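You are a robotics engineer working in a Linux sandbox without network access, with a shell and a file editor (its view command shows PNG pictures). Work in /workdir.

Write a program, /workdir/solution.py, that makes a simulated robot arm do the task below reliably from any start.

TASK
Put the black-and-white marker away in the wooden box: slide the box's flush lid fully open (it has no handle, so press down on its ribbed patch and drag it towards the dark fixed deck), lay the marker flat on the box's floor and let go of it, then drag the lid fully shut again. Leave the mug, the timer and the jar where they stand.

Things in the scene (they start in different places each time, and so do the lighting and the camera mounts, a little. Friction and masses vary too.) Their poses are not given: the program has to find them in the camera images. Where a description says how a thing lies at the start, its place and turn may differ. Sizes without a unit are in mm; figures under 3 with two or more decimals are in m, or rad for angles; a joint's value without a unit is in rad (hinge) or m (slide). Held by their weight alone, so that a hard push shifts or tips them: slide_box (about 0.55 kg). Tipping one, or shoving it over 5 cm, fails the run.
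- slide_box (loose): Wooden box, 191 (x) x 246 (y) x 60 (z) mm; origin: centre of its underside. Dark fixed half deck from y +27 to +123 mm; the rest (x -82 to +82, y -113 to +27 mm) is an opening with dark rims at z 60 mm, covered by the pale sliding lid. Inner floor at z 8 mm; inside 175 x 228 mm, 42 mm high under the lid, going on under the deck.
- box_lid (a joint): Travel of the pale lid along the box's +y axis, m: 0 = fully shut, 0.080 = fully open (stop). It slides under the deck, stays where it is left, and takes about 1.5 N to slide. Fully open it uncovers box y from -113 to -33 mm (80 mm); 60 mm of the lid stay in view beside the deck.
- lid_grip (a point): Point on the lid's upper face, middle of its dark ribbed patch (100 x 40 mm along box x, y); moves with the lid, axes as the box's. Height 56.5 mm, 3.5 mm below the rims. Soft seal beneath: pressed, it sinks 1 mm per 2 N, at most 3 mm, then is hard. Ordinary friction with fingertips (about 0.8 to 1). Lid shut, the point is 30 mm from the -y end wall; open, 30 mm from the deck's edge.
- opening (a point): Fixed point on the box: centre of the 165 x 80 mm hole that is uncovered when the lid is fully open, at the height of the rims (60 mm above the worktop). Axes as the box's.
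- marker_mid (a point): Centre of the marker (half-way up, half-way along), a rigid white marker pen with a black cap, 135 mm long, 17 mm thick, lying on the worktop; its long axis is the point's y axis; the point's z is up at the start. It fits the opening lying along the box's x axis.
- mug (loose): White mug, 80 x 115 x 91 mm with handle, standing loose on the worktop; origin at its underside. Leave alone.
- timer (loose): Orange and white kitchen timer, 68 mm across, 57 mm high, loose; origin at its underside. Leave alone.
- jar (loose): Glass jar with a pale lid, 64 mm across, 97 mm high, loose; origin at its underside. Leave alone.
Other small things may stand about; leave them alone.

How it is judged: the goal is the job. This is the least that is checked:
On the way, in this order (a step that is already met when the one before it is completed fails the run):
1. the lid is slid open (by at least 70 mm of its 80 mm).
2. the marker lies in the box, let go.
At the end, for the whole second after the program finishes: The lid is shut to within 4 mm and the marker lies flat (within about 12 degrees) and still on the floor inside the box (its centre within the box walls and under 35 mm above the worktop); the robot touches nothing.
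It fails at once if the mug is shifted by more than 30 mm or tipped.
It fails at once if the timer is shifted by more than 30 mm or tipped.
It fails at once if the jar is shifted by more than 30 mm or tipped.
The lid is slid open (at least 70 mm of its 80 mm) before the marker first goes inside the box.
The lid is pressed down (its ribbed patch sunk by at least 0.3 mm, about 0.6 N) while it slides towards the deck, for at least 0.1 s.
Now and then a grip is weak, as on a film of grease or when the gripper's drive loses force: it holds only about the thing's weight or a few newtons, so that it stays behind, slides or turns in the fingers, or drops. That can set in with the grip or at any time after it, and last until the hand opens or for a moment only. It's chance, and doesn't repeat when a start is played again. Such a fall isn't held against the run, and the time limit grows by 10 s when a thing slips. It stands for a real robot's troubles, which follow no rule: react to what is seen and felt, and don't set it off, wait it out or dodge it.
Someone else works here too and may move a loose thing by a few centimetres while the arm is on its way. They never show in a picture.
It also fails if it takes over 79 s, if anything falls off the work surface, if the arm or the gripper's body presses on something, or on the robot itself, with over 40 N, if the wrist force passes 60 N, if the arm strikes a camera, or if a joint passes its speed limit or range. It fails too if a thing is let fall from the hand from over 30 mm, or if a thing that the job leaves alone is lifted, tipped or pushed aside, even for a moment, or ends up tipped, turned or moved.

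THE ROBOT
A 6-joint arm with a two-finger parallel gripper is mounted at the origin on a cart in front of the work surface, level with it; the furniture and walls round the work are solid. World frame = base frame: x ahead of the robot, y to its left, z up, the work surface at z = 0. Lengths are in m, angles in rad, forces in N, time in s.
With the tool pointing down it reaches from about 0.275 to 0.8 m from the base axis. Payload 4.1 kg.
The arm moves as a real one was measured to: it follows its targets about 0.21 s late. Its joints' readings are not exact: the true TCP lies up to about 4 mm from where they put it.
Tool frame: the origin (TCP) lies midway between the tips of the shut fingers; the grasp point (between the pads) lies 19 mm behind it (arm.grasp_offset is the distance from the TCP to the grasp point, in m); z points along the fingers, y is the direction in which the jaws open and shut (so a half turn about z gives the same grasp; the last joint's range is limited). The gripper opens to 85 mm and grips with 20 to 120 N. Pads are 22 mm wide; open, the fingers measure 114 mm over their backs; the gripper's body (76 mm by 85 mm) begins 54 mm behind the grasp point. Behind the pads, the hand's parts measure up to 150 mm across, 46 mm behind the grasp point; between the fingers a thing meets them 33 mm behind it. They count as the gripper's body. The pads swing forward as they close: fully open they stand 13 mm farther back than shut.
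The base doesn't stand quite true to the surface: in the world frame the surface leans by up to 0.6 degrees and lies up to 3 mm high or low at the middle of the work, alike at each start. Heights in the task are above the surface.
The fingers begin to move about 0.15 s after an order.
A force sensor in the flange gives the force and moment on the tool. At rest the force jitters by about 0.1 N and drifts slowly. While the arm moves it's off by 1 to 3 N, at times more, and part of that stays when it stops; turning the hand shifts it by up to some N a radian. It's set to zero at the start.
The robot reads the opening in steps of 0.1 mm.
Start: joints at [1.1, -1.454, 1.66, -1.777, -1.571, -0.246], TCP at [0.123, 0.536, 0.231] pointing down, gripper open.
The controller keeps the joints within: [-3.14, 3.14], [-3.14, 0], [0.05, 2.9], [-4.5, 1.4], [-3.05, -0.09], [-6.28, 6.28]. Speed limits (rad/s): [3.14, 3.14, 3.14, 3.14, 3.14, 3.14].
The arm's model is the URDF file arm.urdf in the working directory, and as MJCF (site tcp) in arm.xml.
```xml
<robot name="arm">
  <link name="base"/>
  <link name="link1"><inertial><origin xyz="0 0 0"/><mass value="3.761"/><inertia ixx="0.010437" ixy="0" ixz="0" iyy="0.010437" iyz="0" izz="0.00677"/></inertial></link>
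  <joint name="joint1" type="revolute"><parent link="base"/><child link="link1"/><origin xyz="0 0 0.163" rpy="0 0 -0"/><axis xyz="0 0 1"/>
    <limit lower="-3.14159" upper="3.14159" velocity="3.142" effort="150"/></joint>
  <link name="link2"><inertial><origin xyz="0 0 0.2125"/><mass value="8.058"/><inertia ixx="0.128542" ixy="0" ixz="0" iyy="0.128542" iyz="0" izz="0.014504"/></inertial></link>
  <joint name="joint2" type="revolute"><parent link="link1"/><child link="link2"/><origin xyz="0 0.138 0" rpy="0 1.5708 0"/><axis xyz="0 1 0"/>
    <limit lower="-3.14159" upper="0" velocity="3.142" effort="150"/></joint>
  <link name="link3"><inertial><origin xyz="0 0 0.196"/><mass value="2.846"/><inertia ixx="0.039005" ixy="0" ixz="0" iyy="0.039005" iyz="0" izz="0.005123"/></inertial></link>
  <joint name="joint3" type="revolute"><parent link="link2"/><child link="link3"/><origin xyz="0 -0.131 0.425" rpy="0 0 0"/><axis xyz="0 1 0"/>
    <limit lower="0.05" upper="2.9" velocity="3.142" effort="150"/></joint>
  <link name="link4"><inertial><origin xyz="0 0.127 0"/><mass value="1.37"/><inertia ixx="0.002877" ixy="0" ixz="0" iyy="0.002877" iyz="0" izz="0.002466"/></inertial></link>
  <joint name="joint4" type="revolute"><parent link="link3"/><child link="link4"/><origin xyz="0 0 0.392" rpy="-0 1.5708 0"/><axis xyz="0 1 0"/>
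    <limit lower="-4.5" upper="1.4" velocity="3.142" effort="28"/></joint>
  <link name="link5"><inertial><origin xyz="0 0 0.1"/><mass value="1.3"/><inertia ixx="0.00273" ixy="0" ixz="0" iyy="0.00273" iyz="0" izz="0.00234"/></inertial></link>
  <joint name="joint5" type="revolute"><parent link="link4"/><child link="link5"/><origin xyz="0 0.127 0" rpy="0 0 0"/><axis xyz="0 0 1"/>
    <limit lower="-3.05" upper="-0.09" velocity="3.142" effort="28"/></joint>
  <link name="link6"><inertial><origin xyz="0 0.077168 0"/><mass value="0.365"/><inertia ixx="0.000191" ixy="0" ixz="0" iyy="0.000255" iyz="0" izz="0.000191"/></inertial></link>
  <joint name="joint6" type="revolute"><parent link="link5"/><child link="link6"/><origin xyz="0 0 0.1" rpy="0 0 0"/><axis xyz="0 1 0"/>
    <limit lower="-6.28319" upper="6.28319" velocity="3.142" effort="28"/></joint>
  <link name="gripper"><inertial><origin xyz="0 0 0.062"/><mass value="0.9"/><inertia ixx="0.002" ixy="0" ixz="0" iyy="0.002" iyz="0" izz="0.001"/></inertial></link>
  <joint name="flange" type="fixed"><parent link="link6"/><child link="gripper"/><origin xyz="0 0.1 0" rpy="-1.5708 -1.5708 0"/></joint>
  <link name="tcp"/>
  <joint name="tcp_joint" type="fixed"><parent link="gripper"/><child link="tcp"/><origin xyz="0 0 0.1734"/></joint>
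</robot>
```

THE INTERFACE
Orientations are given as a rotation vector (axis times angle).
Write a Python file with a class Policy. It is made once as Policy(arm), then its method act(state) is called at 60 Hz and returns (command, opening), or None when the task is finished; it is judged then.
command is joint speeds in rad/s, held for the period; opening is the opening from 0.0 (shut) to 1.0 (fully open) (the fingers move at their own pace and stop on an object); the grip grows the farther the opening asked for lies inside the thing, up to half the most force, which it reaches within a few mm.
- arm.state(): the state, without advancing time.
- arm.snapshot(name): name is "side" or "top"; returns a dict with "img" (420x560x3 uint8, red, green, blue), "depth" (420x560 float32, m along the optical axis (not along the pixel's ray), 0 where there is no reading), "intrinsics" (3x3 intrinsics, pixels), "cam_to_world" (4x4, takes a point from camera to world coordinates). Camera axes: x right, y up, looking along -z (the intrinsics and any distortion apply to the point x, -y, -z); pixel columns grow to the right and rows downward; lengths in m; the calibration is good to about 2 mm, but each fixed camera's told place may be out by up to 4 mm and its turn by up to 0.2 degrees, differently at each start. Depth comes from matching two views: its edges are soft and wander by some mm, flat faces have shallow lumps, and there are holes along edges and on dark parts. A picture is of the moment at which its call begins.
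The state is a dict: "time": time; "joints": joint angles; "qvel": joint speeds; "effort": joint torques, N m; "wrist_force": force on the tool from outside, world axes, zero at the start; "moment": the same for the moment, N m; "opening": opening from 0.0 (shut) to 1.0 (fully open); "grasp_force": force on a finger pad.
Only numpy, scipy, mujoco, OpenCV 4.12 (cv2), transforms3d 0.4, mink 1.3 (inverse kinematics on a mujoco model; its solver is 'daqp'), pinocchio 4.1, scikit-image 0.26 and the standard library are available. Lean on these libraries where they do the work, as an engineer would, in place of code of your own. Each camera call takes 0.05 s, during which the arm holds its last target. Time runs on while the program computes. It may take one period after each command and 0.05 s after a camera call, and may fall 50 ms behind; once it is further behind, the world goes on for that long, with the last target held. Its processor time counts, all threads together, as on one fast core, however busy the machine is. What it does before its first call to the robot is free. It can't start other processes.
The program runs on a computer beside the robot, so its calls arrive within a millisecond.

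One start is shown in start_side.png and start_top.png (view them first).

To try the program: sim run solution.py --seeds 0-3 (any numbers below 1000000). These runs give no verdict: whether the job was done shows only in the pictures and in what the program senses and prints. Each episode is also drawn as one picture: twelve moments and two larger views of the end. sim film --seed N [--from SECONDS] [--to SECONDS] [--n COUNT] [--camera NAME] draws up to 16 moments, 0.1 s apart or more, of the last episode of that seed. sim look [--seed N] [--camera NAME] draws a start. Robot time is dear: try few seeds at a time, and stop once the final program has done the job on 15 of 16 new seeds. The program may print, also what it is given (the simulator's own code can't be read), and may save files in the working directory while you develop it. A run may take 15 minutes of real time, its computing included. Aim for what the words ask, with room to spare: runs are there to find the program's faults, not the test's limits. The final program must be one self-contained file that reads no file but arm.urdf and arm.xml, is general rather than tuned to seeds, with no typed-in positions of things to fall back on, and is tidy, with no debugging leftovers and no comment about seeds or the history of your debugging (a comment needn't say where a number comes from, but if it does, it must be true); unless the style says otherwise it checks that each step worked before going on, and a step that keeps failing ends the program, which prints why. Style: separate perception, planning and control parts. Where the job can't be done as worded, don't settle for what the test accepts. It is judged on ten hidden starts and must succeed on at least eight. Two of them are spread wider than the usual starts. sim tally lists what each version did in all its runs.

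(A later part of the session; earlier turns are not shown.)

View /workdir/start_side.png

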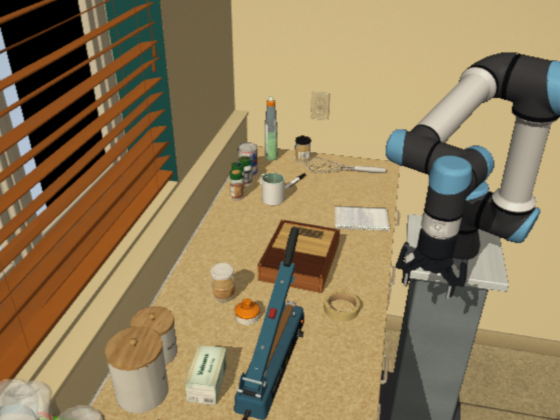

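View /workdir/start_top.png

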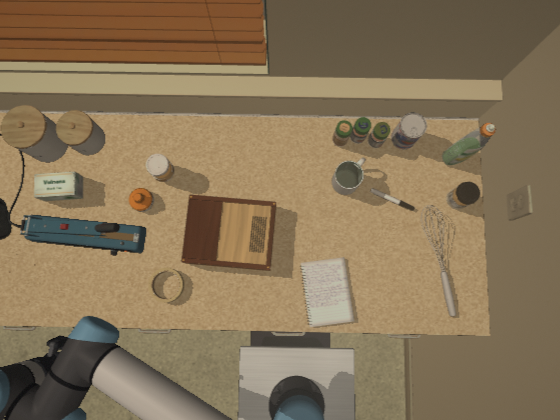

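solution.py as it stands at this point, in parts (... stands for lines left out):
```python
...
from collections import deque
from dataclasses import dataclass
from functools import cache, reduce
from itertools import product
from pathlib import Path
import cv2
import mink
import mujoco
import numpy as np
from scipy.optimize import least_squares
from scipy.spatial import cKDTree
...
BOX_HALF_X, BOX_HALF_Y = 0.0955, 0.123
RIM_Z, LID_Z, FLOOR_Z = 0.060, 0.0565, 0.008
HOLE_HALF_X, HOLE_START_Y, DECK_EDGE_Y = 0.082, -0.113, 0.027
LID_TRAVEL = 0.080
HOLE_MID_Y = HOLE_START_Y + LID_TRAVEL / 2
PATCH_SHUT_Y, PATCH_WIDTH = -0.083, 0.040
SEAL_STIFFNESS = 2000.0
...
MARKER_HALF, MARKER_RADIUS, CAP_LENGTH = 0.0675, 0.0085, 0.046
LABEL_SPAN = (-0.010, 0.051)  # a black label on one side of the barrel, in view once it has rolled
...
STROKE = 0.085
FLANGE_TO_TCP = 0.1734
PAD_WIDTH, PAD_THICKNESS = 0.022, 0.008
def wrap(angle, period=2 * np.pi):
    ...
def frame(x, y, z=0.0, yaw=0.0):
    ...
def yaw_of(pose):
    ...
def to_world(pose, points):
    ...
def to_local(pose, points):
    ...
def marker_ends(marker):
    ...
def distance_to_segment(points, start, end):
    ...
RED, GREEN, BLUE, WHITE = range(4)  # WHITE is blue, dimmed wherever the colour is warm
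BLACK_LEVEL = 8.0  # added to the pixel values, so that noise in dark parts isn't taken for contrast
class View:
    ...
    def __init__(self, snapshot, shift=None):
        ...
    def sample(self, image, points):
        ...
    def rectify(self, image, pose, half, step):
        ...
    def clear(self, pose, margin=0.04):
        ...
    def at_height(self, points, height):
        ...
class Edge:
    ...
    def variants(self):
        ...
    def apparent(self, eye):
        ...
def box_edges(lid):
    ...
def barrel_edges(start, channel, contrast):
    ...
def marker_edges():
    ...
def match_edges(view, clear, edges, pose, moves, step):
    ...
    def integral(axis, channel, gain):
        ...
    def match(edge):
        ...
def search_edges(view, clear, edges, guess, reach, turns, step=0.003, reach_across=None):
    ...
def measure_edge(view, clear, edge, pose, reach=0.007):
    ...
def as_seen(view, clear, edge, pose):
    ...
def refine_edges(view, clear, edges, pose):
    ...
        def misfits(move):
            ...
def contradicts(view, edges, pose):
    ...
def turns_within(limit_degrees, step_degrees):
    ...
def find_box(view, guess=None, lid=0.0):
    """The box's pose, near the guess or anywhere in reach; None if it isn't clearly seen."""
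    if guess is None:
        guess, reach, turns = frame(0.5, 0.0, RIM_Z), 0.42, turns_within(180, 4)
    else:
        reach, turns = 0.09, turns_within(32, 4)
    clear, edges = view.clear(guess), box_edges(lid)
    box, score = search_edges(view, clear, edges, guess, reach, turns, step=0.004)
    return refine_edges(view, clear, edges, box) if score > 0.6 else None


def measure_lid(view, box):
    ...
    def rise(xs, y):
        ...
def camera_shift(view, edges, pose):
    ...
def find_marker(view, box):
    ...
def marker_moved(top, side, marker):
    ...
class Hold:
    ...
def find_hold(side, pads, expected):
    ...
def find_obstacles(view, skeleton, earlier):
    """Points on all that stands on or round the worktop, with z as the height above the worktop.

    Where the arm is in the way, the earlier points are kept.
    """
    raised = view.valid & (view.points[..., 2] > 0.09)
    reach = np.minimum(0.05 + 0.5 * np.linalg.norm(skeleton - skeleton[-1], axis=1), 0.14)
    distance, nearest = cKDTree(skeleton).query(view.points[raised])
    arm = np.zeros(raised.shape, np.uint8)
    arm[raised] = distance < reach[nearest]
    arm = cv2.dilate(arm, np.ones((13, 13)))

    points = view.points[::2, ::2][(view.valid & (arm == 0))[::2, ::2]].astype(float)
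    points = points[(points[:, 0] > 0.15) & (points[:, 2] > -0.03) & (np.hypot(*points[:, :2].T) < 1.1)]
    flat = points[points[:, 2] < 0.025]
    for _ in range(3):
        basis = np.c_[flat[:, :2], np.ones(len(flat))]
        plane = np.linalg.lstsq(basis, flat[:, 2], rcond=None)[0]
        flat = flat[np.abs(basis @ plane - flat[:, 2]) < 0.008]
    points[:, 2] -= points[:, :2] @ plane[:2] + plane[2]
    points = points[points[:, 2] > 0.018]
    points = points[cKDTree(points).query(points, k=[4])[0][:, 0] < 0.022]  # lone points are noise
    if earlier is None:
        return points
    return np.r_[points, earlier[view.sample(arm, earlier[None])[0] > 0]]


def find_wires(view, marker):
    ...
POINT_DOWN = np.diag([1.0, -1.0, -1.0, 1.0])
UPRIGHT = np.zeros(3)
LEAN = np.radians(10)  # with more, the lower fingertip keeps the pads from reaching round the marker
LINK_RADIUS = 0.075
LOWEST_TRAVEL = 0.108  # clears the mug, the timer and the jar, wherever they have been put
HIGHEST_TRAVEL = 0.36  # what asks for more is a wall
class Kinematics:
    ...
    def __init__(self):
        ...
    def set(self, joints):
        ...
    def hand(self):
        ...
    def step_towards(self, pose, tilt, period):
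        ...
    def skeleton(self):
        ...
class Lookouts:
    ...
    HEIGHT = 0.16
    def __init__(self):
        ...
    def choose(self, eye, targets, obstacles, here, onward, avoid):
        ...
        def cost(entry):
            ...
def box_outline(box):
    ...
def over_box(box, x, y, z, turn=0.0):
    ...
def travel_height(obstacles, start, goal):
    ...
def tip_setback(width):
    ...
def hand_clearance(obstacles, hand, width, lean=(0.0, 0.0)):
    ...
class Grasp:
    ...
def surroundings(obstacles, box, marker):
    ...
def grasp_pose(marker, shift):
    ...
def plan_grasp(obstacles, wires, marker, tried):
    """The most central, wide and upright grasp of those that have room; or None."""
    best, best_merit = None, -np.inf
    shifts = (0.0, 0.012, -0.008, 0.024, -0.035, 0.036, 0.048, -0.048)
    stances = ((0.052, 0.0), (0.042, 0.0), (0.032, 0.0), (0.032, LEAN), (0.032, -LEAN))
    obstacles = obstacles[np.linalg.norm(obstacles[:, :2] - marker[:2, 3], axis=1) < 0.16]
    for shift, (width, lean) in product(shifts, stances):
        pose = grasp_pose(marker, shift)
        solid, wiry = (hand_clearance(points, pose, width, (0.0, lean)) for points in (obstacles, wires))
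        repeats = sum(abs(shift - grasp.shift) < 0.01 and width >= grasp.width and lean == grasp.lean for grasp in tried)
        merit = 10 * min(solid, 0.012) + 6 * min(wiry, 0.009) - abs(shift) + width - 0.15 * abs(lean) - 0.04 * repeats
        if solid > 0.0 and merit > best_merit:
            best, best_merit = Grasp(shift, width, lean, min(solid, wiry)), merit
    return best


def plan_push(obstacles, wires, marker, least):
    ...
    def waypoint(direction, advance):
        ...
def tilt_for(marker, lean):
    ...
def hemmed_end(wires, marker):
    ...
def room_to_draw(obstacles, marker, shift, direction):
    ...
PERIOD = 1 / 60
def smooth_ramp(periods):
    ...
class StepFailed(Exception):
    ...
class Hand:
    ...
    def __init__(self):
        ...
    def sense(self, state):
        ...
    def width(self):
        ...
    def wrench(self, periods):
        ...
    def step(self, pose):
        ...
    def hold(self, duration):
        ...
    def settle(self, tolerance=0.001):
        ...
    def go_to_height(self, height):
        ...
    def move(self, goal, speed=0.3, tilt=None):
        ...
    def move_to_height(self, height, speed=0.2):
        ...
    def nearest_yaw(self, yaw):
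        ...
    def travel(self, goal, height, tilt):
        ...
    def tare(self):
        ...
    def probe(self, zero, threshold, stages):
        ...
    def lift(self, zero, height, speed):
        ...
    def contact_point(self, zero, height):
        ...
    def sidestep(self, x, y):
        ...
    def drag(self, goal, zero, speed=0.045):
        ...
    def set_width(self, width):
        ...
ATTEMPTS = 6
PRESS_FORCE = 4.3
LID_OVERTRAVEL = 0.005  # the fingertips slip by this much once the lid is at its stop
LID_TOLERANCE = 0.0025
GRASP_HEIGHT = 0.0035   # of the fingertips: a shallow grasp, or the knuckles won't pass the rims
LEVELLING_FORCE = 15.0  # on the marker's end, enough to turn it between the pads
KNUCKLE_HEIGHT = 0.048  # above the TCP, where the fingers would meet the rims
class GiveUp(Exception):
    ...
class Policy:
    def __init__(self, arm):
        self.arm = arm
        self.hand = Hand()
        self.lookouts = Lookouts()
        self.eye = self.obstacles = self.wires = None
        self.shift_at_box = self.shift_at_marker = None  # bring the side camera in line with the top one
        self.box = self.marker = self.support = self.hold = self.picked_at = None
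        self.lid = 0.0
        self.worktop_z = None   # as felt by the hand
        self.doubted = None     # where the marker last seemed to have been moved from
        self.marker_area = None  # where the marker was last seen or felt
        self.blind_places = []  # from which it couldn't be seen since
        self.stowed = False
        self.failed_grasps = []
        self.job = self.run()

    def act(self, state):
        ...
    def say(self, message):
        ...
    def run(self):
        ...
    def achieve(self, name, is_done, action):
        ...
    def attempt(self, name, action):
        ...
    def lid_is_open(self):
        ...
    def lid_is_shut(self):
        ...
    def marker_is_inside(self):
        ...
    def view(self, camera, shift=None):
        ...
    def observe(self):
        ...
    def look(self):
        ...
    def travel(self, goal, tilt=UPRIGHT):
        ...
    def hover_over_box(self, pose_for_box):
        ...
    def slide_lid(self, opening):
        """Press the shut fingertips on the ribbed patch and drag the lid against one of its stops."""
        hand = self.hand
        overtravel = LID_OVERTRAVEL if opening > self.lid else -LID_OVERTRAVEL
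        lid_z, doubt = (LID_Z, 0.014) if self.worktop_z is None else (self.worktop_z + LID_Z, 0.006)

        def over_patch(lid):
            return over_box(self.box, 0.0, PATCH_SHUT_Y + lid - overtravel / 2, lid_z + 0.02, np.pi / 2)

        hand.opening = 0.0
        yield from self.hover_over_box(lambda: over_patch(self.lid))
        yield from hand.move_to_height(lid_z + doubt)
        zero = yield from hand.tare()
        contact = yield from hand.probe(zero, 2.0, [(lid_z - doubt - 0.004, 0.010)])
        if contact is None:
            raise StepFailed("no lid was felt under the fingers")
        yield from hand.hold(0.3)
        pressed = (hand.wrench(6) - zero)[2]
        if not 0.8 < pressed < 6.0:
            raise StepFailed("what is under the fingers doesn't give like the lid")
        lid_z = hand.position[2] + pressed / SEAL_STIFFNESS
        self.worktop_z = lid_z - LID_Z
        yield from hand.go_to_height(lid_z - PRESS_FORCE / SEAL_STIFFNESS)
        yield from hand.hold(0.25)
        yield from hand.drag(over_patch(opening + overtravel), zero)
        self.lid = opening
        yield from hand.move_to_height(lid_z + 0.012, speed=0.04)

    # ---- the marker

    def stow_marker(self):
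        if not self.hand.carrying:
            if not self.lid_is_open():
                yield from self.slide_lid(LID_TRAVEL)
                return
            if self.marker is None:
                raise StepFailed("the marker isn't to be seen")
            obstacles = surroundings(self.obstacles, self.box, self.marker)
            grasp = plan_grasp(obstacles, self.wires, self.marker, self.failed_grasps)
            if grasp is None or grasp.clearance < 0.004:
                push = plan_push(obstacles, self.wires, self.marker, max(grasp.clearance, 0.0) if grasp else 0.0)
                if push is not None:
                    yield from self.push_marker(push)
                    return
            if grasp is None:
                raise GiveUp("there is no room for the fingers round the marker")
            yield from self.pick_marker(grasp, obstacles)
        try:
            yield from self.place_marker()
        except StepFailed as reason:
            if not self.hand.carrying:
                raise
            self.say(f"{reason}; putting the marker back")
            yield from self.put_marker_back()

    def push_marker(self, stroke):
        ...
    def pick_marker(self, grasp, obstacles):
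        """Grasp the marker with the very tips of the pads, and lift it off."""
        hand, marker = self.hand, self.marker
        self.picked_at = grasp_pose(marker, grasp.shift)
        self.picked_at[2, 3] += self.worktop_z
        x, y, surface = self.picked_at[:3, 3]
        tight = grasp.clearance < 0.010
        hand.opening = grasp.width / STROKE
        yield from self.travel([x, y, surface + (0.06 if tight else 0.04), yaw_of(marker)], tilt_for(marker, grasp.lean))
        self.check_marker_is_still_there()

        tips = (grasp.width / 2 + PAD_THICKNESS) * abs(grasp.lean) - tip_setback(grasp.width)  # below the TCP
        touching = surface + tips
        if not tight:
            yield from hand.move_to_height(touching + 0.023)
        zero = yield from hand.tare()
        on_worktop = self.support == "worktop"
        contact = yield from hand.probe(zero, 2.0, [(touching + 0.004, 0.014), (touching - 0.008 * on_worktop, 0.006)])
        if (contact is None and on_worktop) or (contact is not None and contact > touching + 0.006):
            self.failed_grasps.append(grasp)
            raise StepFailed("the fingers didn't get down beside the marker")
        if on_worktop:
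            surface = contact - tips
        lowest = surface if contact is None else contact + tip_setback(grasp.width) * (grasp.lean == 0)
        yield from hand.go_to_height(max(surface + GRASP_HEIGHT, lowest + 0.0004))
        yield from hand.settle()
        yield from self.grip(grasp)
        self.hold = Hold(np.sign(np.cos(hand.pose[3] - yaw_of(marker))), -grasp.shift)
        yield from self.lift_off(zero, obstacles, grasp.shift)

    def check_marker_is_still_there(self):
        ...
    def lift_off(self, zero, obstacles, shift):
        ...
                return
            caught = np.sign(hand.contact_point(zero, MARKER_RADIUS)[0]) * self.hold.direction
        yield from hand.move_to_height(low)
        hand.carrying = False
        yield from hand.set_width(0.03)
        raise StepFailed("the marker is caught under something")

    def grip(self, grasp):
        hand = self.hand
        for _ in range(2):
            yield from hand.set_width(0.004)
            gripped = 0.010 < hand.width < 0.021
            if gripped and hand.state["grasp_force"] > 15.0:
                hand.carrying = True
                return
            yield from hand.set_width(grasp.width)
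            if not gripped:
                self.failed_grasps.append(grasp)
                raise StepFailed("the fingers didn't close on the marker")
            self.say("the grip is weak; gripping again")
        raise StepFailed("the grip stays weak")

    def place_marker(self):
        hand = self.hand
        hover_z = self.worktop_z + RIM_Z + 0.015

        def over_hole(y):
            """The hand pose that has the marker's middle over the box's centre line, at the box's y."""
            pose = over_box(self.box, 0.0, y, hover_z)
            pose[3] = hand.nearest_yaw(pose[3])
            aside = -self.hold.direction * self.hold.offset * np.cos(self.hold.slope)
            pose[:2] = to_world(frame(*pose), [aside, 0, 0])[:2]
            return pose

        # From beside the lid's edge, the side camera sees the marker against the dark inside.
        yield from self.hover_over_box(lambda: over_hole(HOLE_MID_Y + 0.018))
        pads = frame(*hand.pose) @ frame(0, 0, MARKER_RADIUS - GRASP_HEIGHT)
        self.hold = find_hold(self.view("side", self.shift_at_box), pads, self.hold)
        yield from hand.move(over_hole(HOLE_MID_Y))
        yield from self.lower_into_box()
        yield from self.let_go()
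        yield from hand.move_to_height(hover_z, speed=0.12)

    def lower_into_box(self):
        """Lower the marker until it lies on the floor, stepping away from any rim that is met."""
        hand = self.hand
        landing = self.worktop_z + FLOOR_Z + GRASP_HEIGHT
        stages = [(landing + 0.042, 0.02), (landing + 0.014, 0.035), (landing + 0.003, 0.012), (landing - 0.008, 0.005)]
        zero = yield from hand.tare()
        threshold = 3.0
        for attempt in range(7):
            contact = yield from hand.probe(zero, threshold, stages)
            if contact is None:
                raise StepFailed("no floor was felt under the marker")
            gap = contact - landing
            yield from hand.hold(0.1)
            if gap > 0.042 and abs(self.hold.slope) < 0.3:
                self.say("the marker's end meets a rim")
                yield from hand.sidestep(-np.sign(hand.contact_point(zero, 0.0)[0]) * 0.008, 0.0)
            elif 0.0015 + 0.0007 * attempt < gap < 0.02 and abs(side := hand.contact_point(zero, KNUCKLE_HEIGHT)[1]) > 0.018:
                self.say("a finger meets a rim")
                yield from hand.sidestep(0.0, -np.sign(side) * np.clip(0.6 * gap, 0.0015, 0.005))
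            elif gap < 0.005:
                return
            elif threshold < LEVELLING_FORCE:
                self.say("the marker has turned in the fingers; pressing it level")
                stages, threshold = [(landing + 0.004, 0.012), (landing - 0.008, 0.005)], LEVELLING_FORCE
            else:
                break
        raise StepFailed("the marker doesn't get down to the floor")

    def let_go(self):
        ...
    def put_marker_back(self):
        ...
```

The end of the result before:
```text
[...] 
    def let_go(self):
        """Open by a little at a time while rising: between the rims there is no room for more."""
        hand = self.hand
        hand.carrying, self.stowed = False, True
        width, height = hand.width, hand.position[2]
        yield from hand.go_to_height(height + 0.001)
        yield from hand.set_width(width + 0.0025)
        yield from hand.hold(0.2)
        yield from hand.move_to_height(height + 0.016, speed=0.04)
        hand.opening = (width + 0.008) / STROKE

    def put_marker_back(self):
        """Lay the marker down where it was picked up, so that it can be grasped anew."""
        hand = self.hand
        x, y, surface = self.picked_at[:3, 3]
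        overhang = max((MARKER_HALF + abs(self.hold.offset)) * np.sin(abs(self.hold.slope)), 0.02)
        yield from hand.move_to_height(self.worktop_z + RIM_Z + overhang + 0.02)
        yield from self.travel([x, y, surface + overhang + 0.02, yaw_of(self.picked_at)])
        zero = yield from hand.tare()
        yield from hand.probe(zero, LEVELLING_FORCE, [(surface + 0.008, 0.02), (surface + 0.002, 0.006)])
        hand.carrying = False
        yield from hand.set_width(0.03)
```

```bash
cd /workdir; python - <<'E'
exec(open('dev/ed.py').read())
rep("contact + tip_setback(grasp.width) * (grasp.lean == 0)","contact + max(-tips, 0.0)  # the tips swing down as they shut")
rep("[(lid_z - doubt - 0.004, 0.010)]","[(LID_Z - 0.018, 0.010)]")
rep('''        repeats = sum(abs(shift - grasp.shift) < 0.01 and width >= grasp.width and lean == grasp.lean for grasp in tried)
''','''        repeats = sum(abs(shift - old.shift) < 0.01 and width >= old.width and lean == old.lean for old in tried)
''')
rep('''        yield from self.travel([x, y, surface + (0.06 if tight else 0.04), yaw_of(marker)], tilt_for(marker, grasp.lean))
''','''        hover = [x, y, surface + (0.06 if tight else 0.04), yaw_of(marker)]
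        yield from self.travel(hover, tilt_for(marker, grasp.lean))
''')
rep('''            if gap > 0.042 and''','''            side = hand.contact_point(zero, KNUCKLE_HEIGHT)[1]
            if gap > 0.042 and''')
rep("abs(side := hand.contact_point(zero, KNUCKLE_HEIGHT)[1]) > 0.018","abs(side) > 0.018")
rep("        guess, reach, turns = frame(0.5, 0.0, RIM_Z), 0.42, turns_within(180, 4)\n","        guess, reach, turns = frame(0.5, 0.0, RIM_Z), 0.42, turns_within(180, 4)  # all that lies before the robot\n")
rep('''        self.worktop_z = None   # as felt by the hand
        self.doubted = None     # where the marker last seemed to have been moved from
        self.marker_area = None  # where the marker was last seen or felt
        self.blind_places = []  # from which it couldn't be seen since
''','''        self.worktop_z = None    # as felt by the hand
        self.doubted = None      # where the marker last seemed to have been moved from
        self.marker_area = None  # where the marker was last seen or felt
        self.blind_places = []   # look-outs from which it couldn't be seen since
''')
rep("    return np.r_[points, earlier[view.sample(arm, earlier[None])[0] > 0]]",
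    "    hidden = np.concatenate([view.sample(arm, part[None])[0] for part in np.array_split(earlier, 8)]) > 0\n    return np.r_[points, earlier[hidden]]")
rep('''        """Press the shut fingertips''','''        """Press the shut fingertips''')
rep('''    def stow_marker(self):
''','''    def stow_marker(self):
        """Take the next step towards the marker lying in the box."""
''')
rep('''    def grip(self, grasp):
''','''    def grip(self, grasp):
        """Shut the fingers, and check by opening and force that they hold the marker."""
''')
rep('''    def place_marker(self):
''','''    def place_marker(self):
        """Carry the marker over the opening, check how it is held, lay it down and let go."""
''')
save()
E
awk 'length>120{print FNR}' solution.py; python -m pyflakes solution.py 2>&1 | head -3; sim run solution.py --seeds 200-207 | grep -v -E "printed:|open the lid: done|shut the lid: done"
```

```text
seed 200: ran (39.88 s, 1.94 s of it while the program computed)
  peaks (forces smoothed over 0.04 s; joint_speed as a share of its limit): {'wrist_N': 12.73, 'joint_speed': 0.74}
     17.7 s: drawing the marker out from under something
     29.1 s: lay the marker in the box: done
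     38.0 s: done: the marker is in the box and the lid is shut
seed 201: ran (40.57 s, 2.1 s of it while the program computed)
  peaks (forces smoothed over 0.04 s; joint_speed as a share of its limit): {'wrist_N': 7.43, 'joint_speed': 0.65}
     29.9 s: lay the marker in the box: done
     38.7 s: done: the marker is in the box and the lid is shut
seed 202: ran (38.61 s, 2.17 s of it while the program computed)
  peaks (forces smoothed over 0.04 s; joint_speed as a share of its limit): {'wrist_N': 8.2, 'joint_speed': 0.74}
     27.9 s: lay the marker in the box: done
     36.8 s: done: the marker is in the box and the lid is shut
seed 203: ran (41.98 s, 2.58 s of it while the program computed)
  peaks (forces smoothed over 0.04 s; joint_speed as a share of its limit): {'wrist_N': 12.78, 'joint_speed': 0.7}; upsets: ['marker was moved 23 mm at 12.2 s']
     13.3 s: lay the marker in the box: the marker seems to have been moved
     15.1 s: lay the marker in the box: not done yet
     31.3 s: lay the marker in the box: done
     40.2 s: done: the marker is in the box and the lid is shut
seed 204: ran (40.03 s, 2.13 s of it while the program computed)
  peaks (forces smoothed over 0.04 s; joint_speed as a share of its limit): {'wrist_N': 10.05, 'joint_speed': 0.75}
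     17.7 s: drawing the marker out from under something
     29.2 s: lay the marker in the box: done
     38.2 s: done: the marker is in the box and the lid is shut
seed 205: ran (40.03 s, 2.15 s of it while the program computed)
  peaks (forces smoothed over 0.04 s; joint_speed as a share of its limit): {'wrist_N': 9.58, 'joint_speed': 0.67}; upsets: ['marker was moved 21 mm at 11.0 s']
     18.0 s: drawing the marker out from under something
     29.3 s: lay the marker in the box: done
     38.2 s: done: the marker is in the box and the lid is shut
seed 206: ran (42.42 s, 2.62 s of it while the program computed)
  peaks (forces smoothed over 0.04 s; joint_speed as a share of its limit): {'wrist_N': 10.72, 'joint_speed': 0.69}; upsets: ['marker was moved 22 mm at 12.6 s']
     13.7 s: lay the marker in the box: the marker seems to have been moved
     15.4 s: lay the marker in the box: not done yet
     31.7 s: lay the marker in the box: done
     40.6 s: done: the marker is in the box and the lid is shut
seed 207: ran (43.09 s, 2.76 s of it while the program computed)
  peaks (forces smoothed over 0.04 s; joint_speed as a share of its limit): {'wrist_N': 12.41, 'joint_speed': 0.67}; upsets: ['marker was moved 16 mm at 12.8 s']
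     14.2 s: lay the marker in the box: the marker seems to have been moved
     15.9 s: lay the marker in the box: not done yet
     32.3 s: lay the marker in the box: done
     41.3 s: done: the marker is in the box and the lid is shut
seed 200 drawn, picture: /workdir/pics/film_104_200.png
seed 201 drawn, picture: /workdir/pics/film_104_201.png
seed 202 drawn, picture: /workdir/pics/film_104_202.png
seed 203 drawn, picture: /workdir/pics/film_104_203.png
seed 204 drawn, picture: /workdir/pics/film_104_204.png
seed 205 drawn, picture: /workdir/pics/film_104_205.png
seed 206 drawn, picture: /workdir/pics/film_104_206.png
seed 207 drawn, picture: /workdir/pics/film_104_207.png
8 run
```

```bash
cd /workdir; sim run solution.py --seeds 208-215 | grep -v -E "printed:|open the lid: done|shut the lid: done|drawn"
python - <<'E'
import cv2,glob,numpy as np
ims=[]
for s in range(200,216):
    I=cv2.imread(sorted(glob.glob(f'/workdir/pics/film_*_{s}.png'))[-1]);c=I[675+100:675+370,140:560].copy();cv2.putText(c,str(s),(5,20),0,.7,(255,255,255),2);ims.append(c)
cv2.imwrite('/workdir/dev/o.png',np.vstack([np.hstack(ims[i:i+4]) for i in range(0,16,4)]))
E
```

View /workdir/dev/o.png

```text
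seed 208: ran (39.0 s, 2.23 s of it while the program computed)
  peaks (forces smoothed over 0.04 s; joint_speed as a share of its limit): {'wrist_N': 11.53, 'joint_speed': 0.67}
     28.2 s: lay the marker in the box: done
     37.1 s: done: the marker is in the box and the lid is shut
seed 209: ran (39.63 s, 1.98 s of it while the program computed)
  peaks (forces smoothed over 0.04 s; joint_speed as a share of its limit): {'wrist_N': 10.78, 'joint_speed': 0.46}
     24.9 s: a finger meets a rim
     28.9 s: lay the marker in the box: done
     37.8 s: done: the marker is in the box and the lid is shut
seed 210: ran (41.78 s, 2.78 s of it while the program computed)
  peaks (forces smoothed over 0.04 s; joint_speed as a share of its limit): {'wrist_N': 9.49, 'joint_speed': 0.73}; upsets: ['marker was moved 23 mm at 12.0 s']
     13.1 s: lay the marker in the box: the marker seems to have been moved
     14.9 s: lay the marker in the box: not done yet
     30.9 s: lay the marker in the box: done
     39.9 s: done: the marker is in the box and the lid is shut
seed 211: ran (38.56 s, 2.23 s of it while the program computed)
  peaks (forces smoothed over 0.04 s; joint_speed as a share of its limit): {'wrist_N': 9.87, 'joint_speed': 0.63}; upsets: ['marker was moved 22 mm at 3.4 s']
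     27.8 s: lay the marker in the box: done
     36.7 s: done: the marker is in the box and the lid is shut
seed 212: ran (44.48 s, 2.47 s of it while the program computed)
  peaks (forces smoothed over 0.04 s; joint_speed as a share of its limit): {'wrist_N': 8.71, 'joint_speed': 0.61}
     22.9 s: the box has been moved
     33.8 s: lay the marker in the box: done
     42.7 s: done: the marker is in the box and the lid is shut
seed 213: ran (38.33 s, 1.94 s of it while the program computed)
  peaks (forces smoothed over 0.04 s; joint_speed as a share of its limit): {'wrist_N': 8.23, 'joint_speed': 0.67}
     27.7 s: lay the marker in the box: done
     36.5 s: done: the marker is in the box and the lid is shut
seed 214: ran (39.98 s, 1.96 s of it while the program computed)
  peaks (forces smoothed over 0.04 s; joint_speed as a share of its limit): {'wrist_N': 8.02, 'joint_speed': 0.64}; upsets: ['marker was moved 24 mm at 2.9 s']
     29.4 s: lay the marker in the box: done
     38.2 s: done: the marker is in the box and the lid is shut
seed 215: ran (38.67 s, 2.1 s of it while the program computed)
  peaks (forces smoothed over 0.04 s; joint_speed as a share of its limit): {'wrist_N': 12.47, 'joint_speed': 0.66}; upsets: ['marker was moved 25 mm at 10.8 s']
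     28.0 s: lay the marker in the box: done
     36.9 s: done: the marker is in the box and the lid is shut
8 run
```

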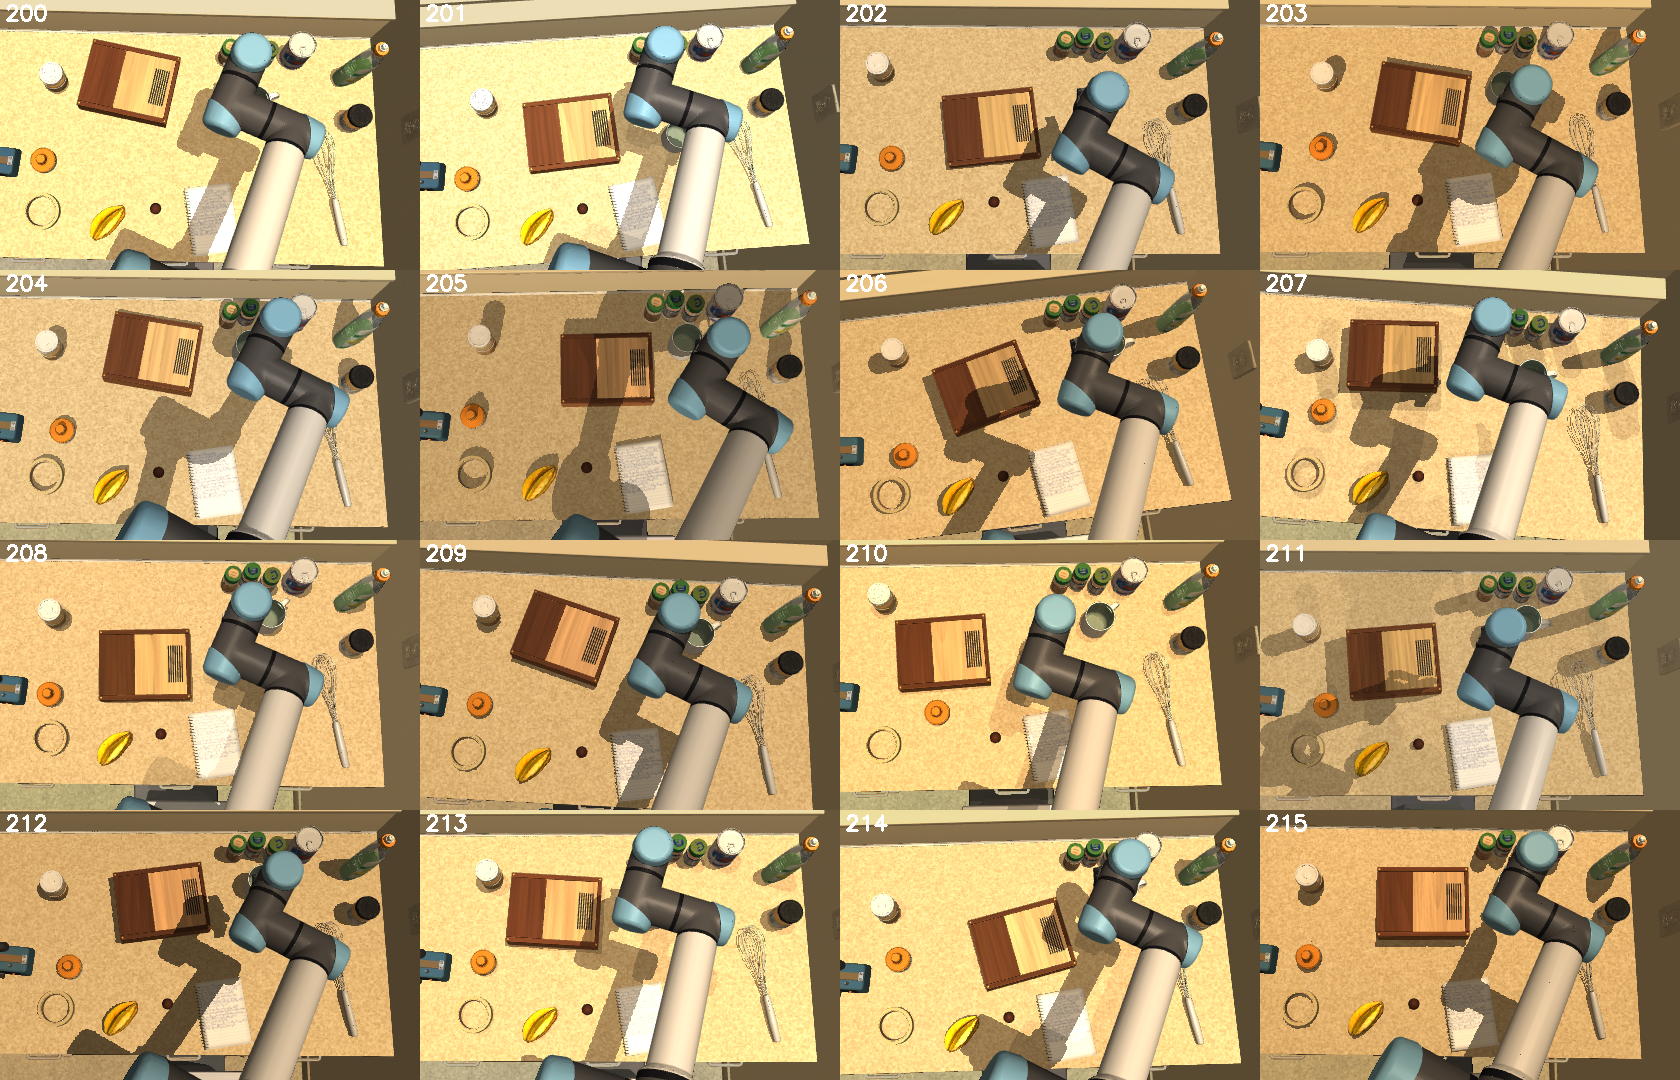

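```bash
cd /workdir; python - <<'E'
import subprocess,cv2,numpy as np
T={200:29.1,201:29.9,202:27.9,203:31.3,204:29.2,205:29.3,206:31.7,207:32.3,208:28.2,209:28.9,210:30.9,211:27.8,212:33.8,213:27.7,214:29.4,215:28.0}
def film(s,a,b,n,c):
    o=subprocess.run(f'sim film --seed {s} --from {a} --to {b} --n {n} --camera {c}',shell=True,capture_output=True,text=True).stdout
    return cv2.imread(o.split()[-1])
top=[];side=[]
for s,t in T.items():
    I=film(s,0,t+.2,2,'top');J=film(s,0,t+9.5,2,'side');top.append(I);side.append(J)
print(top[0].shape,side[0].shape)
import pickle;pickle.dump((top,side),open('dev/films.pkl','wb'));cv2.imwrite('dev/o.png',np.vstack([top[12],side[12]]))
E
sim tally solution.py | tail -8
```

View /workdir/dev/o.png

```text
(450, 1200, 3) (450, 1200, 3)
version 9, dev/inj_d.py: 1 runs, on seeds 23; peak wrist force 6 N, highest fall 0 mm, largest shift of a thing to be left alone 0 mm
version 10, dev/inj_e.py: 1 runs, on seeds 24; peak wrist force 9 N, highest fall 10 mm, largest shift of a thing to be left alone 0 mm
version 11, dev/grab2.py: 48 runs, on seeds 100-147; peak wrist force 0 N, highest fall 0 mm, largest shift of a thing to be left alone 0 mm
version 12, dev/inj_c.py: 1 runs, on seeds 22; peak wrist force 10 N, highest fall 12 mm, largest shift of a thing to be left alone 0 mm
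version 13, dev/inj_d.py: 3 runs, on seeds 23,25; peak wrist force 9 N, highest fall 7 mm, largest shift of a thing to be left alone 0 mm
version 14, dev/dbg.py: 2 runs, on seeds 117,145; peak wrist force 12 N, highest fall 7 mm, largest shift of a thing to be left alone 0 mm
version 15, dev/inj_t.py: 2 runs, on seeds 126-127; peak wrist force 18 N, highest fall 8 mm, largest shift of a thing to be left alone 0 mm
version 16, solution.py as it stands: 16 runs, on seeds 200-215; peak wrist force 13 N, highest fall 10 mm, largest shift of a thing to be left alone 0 mm
```

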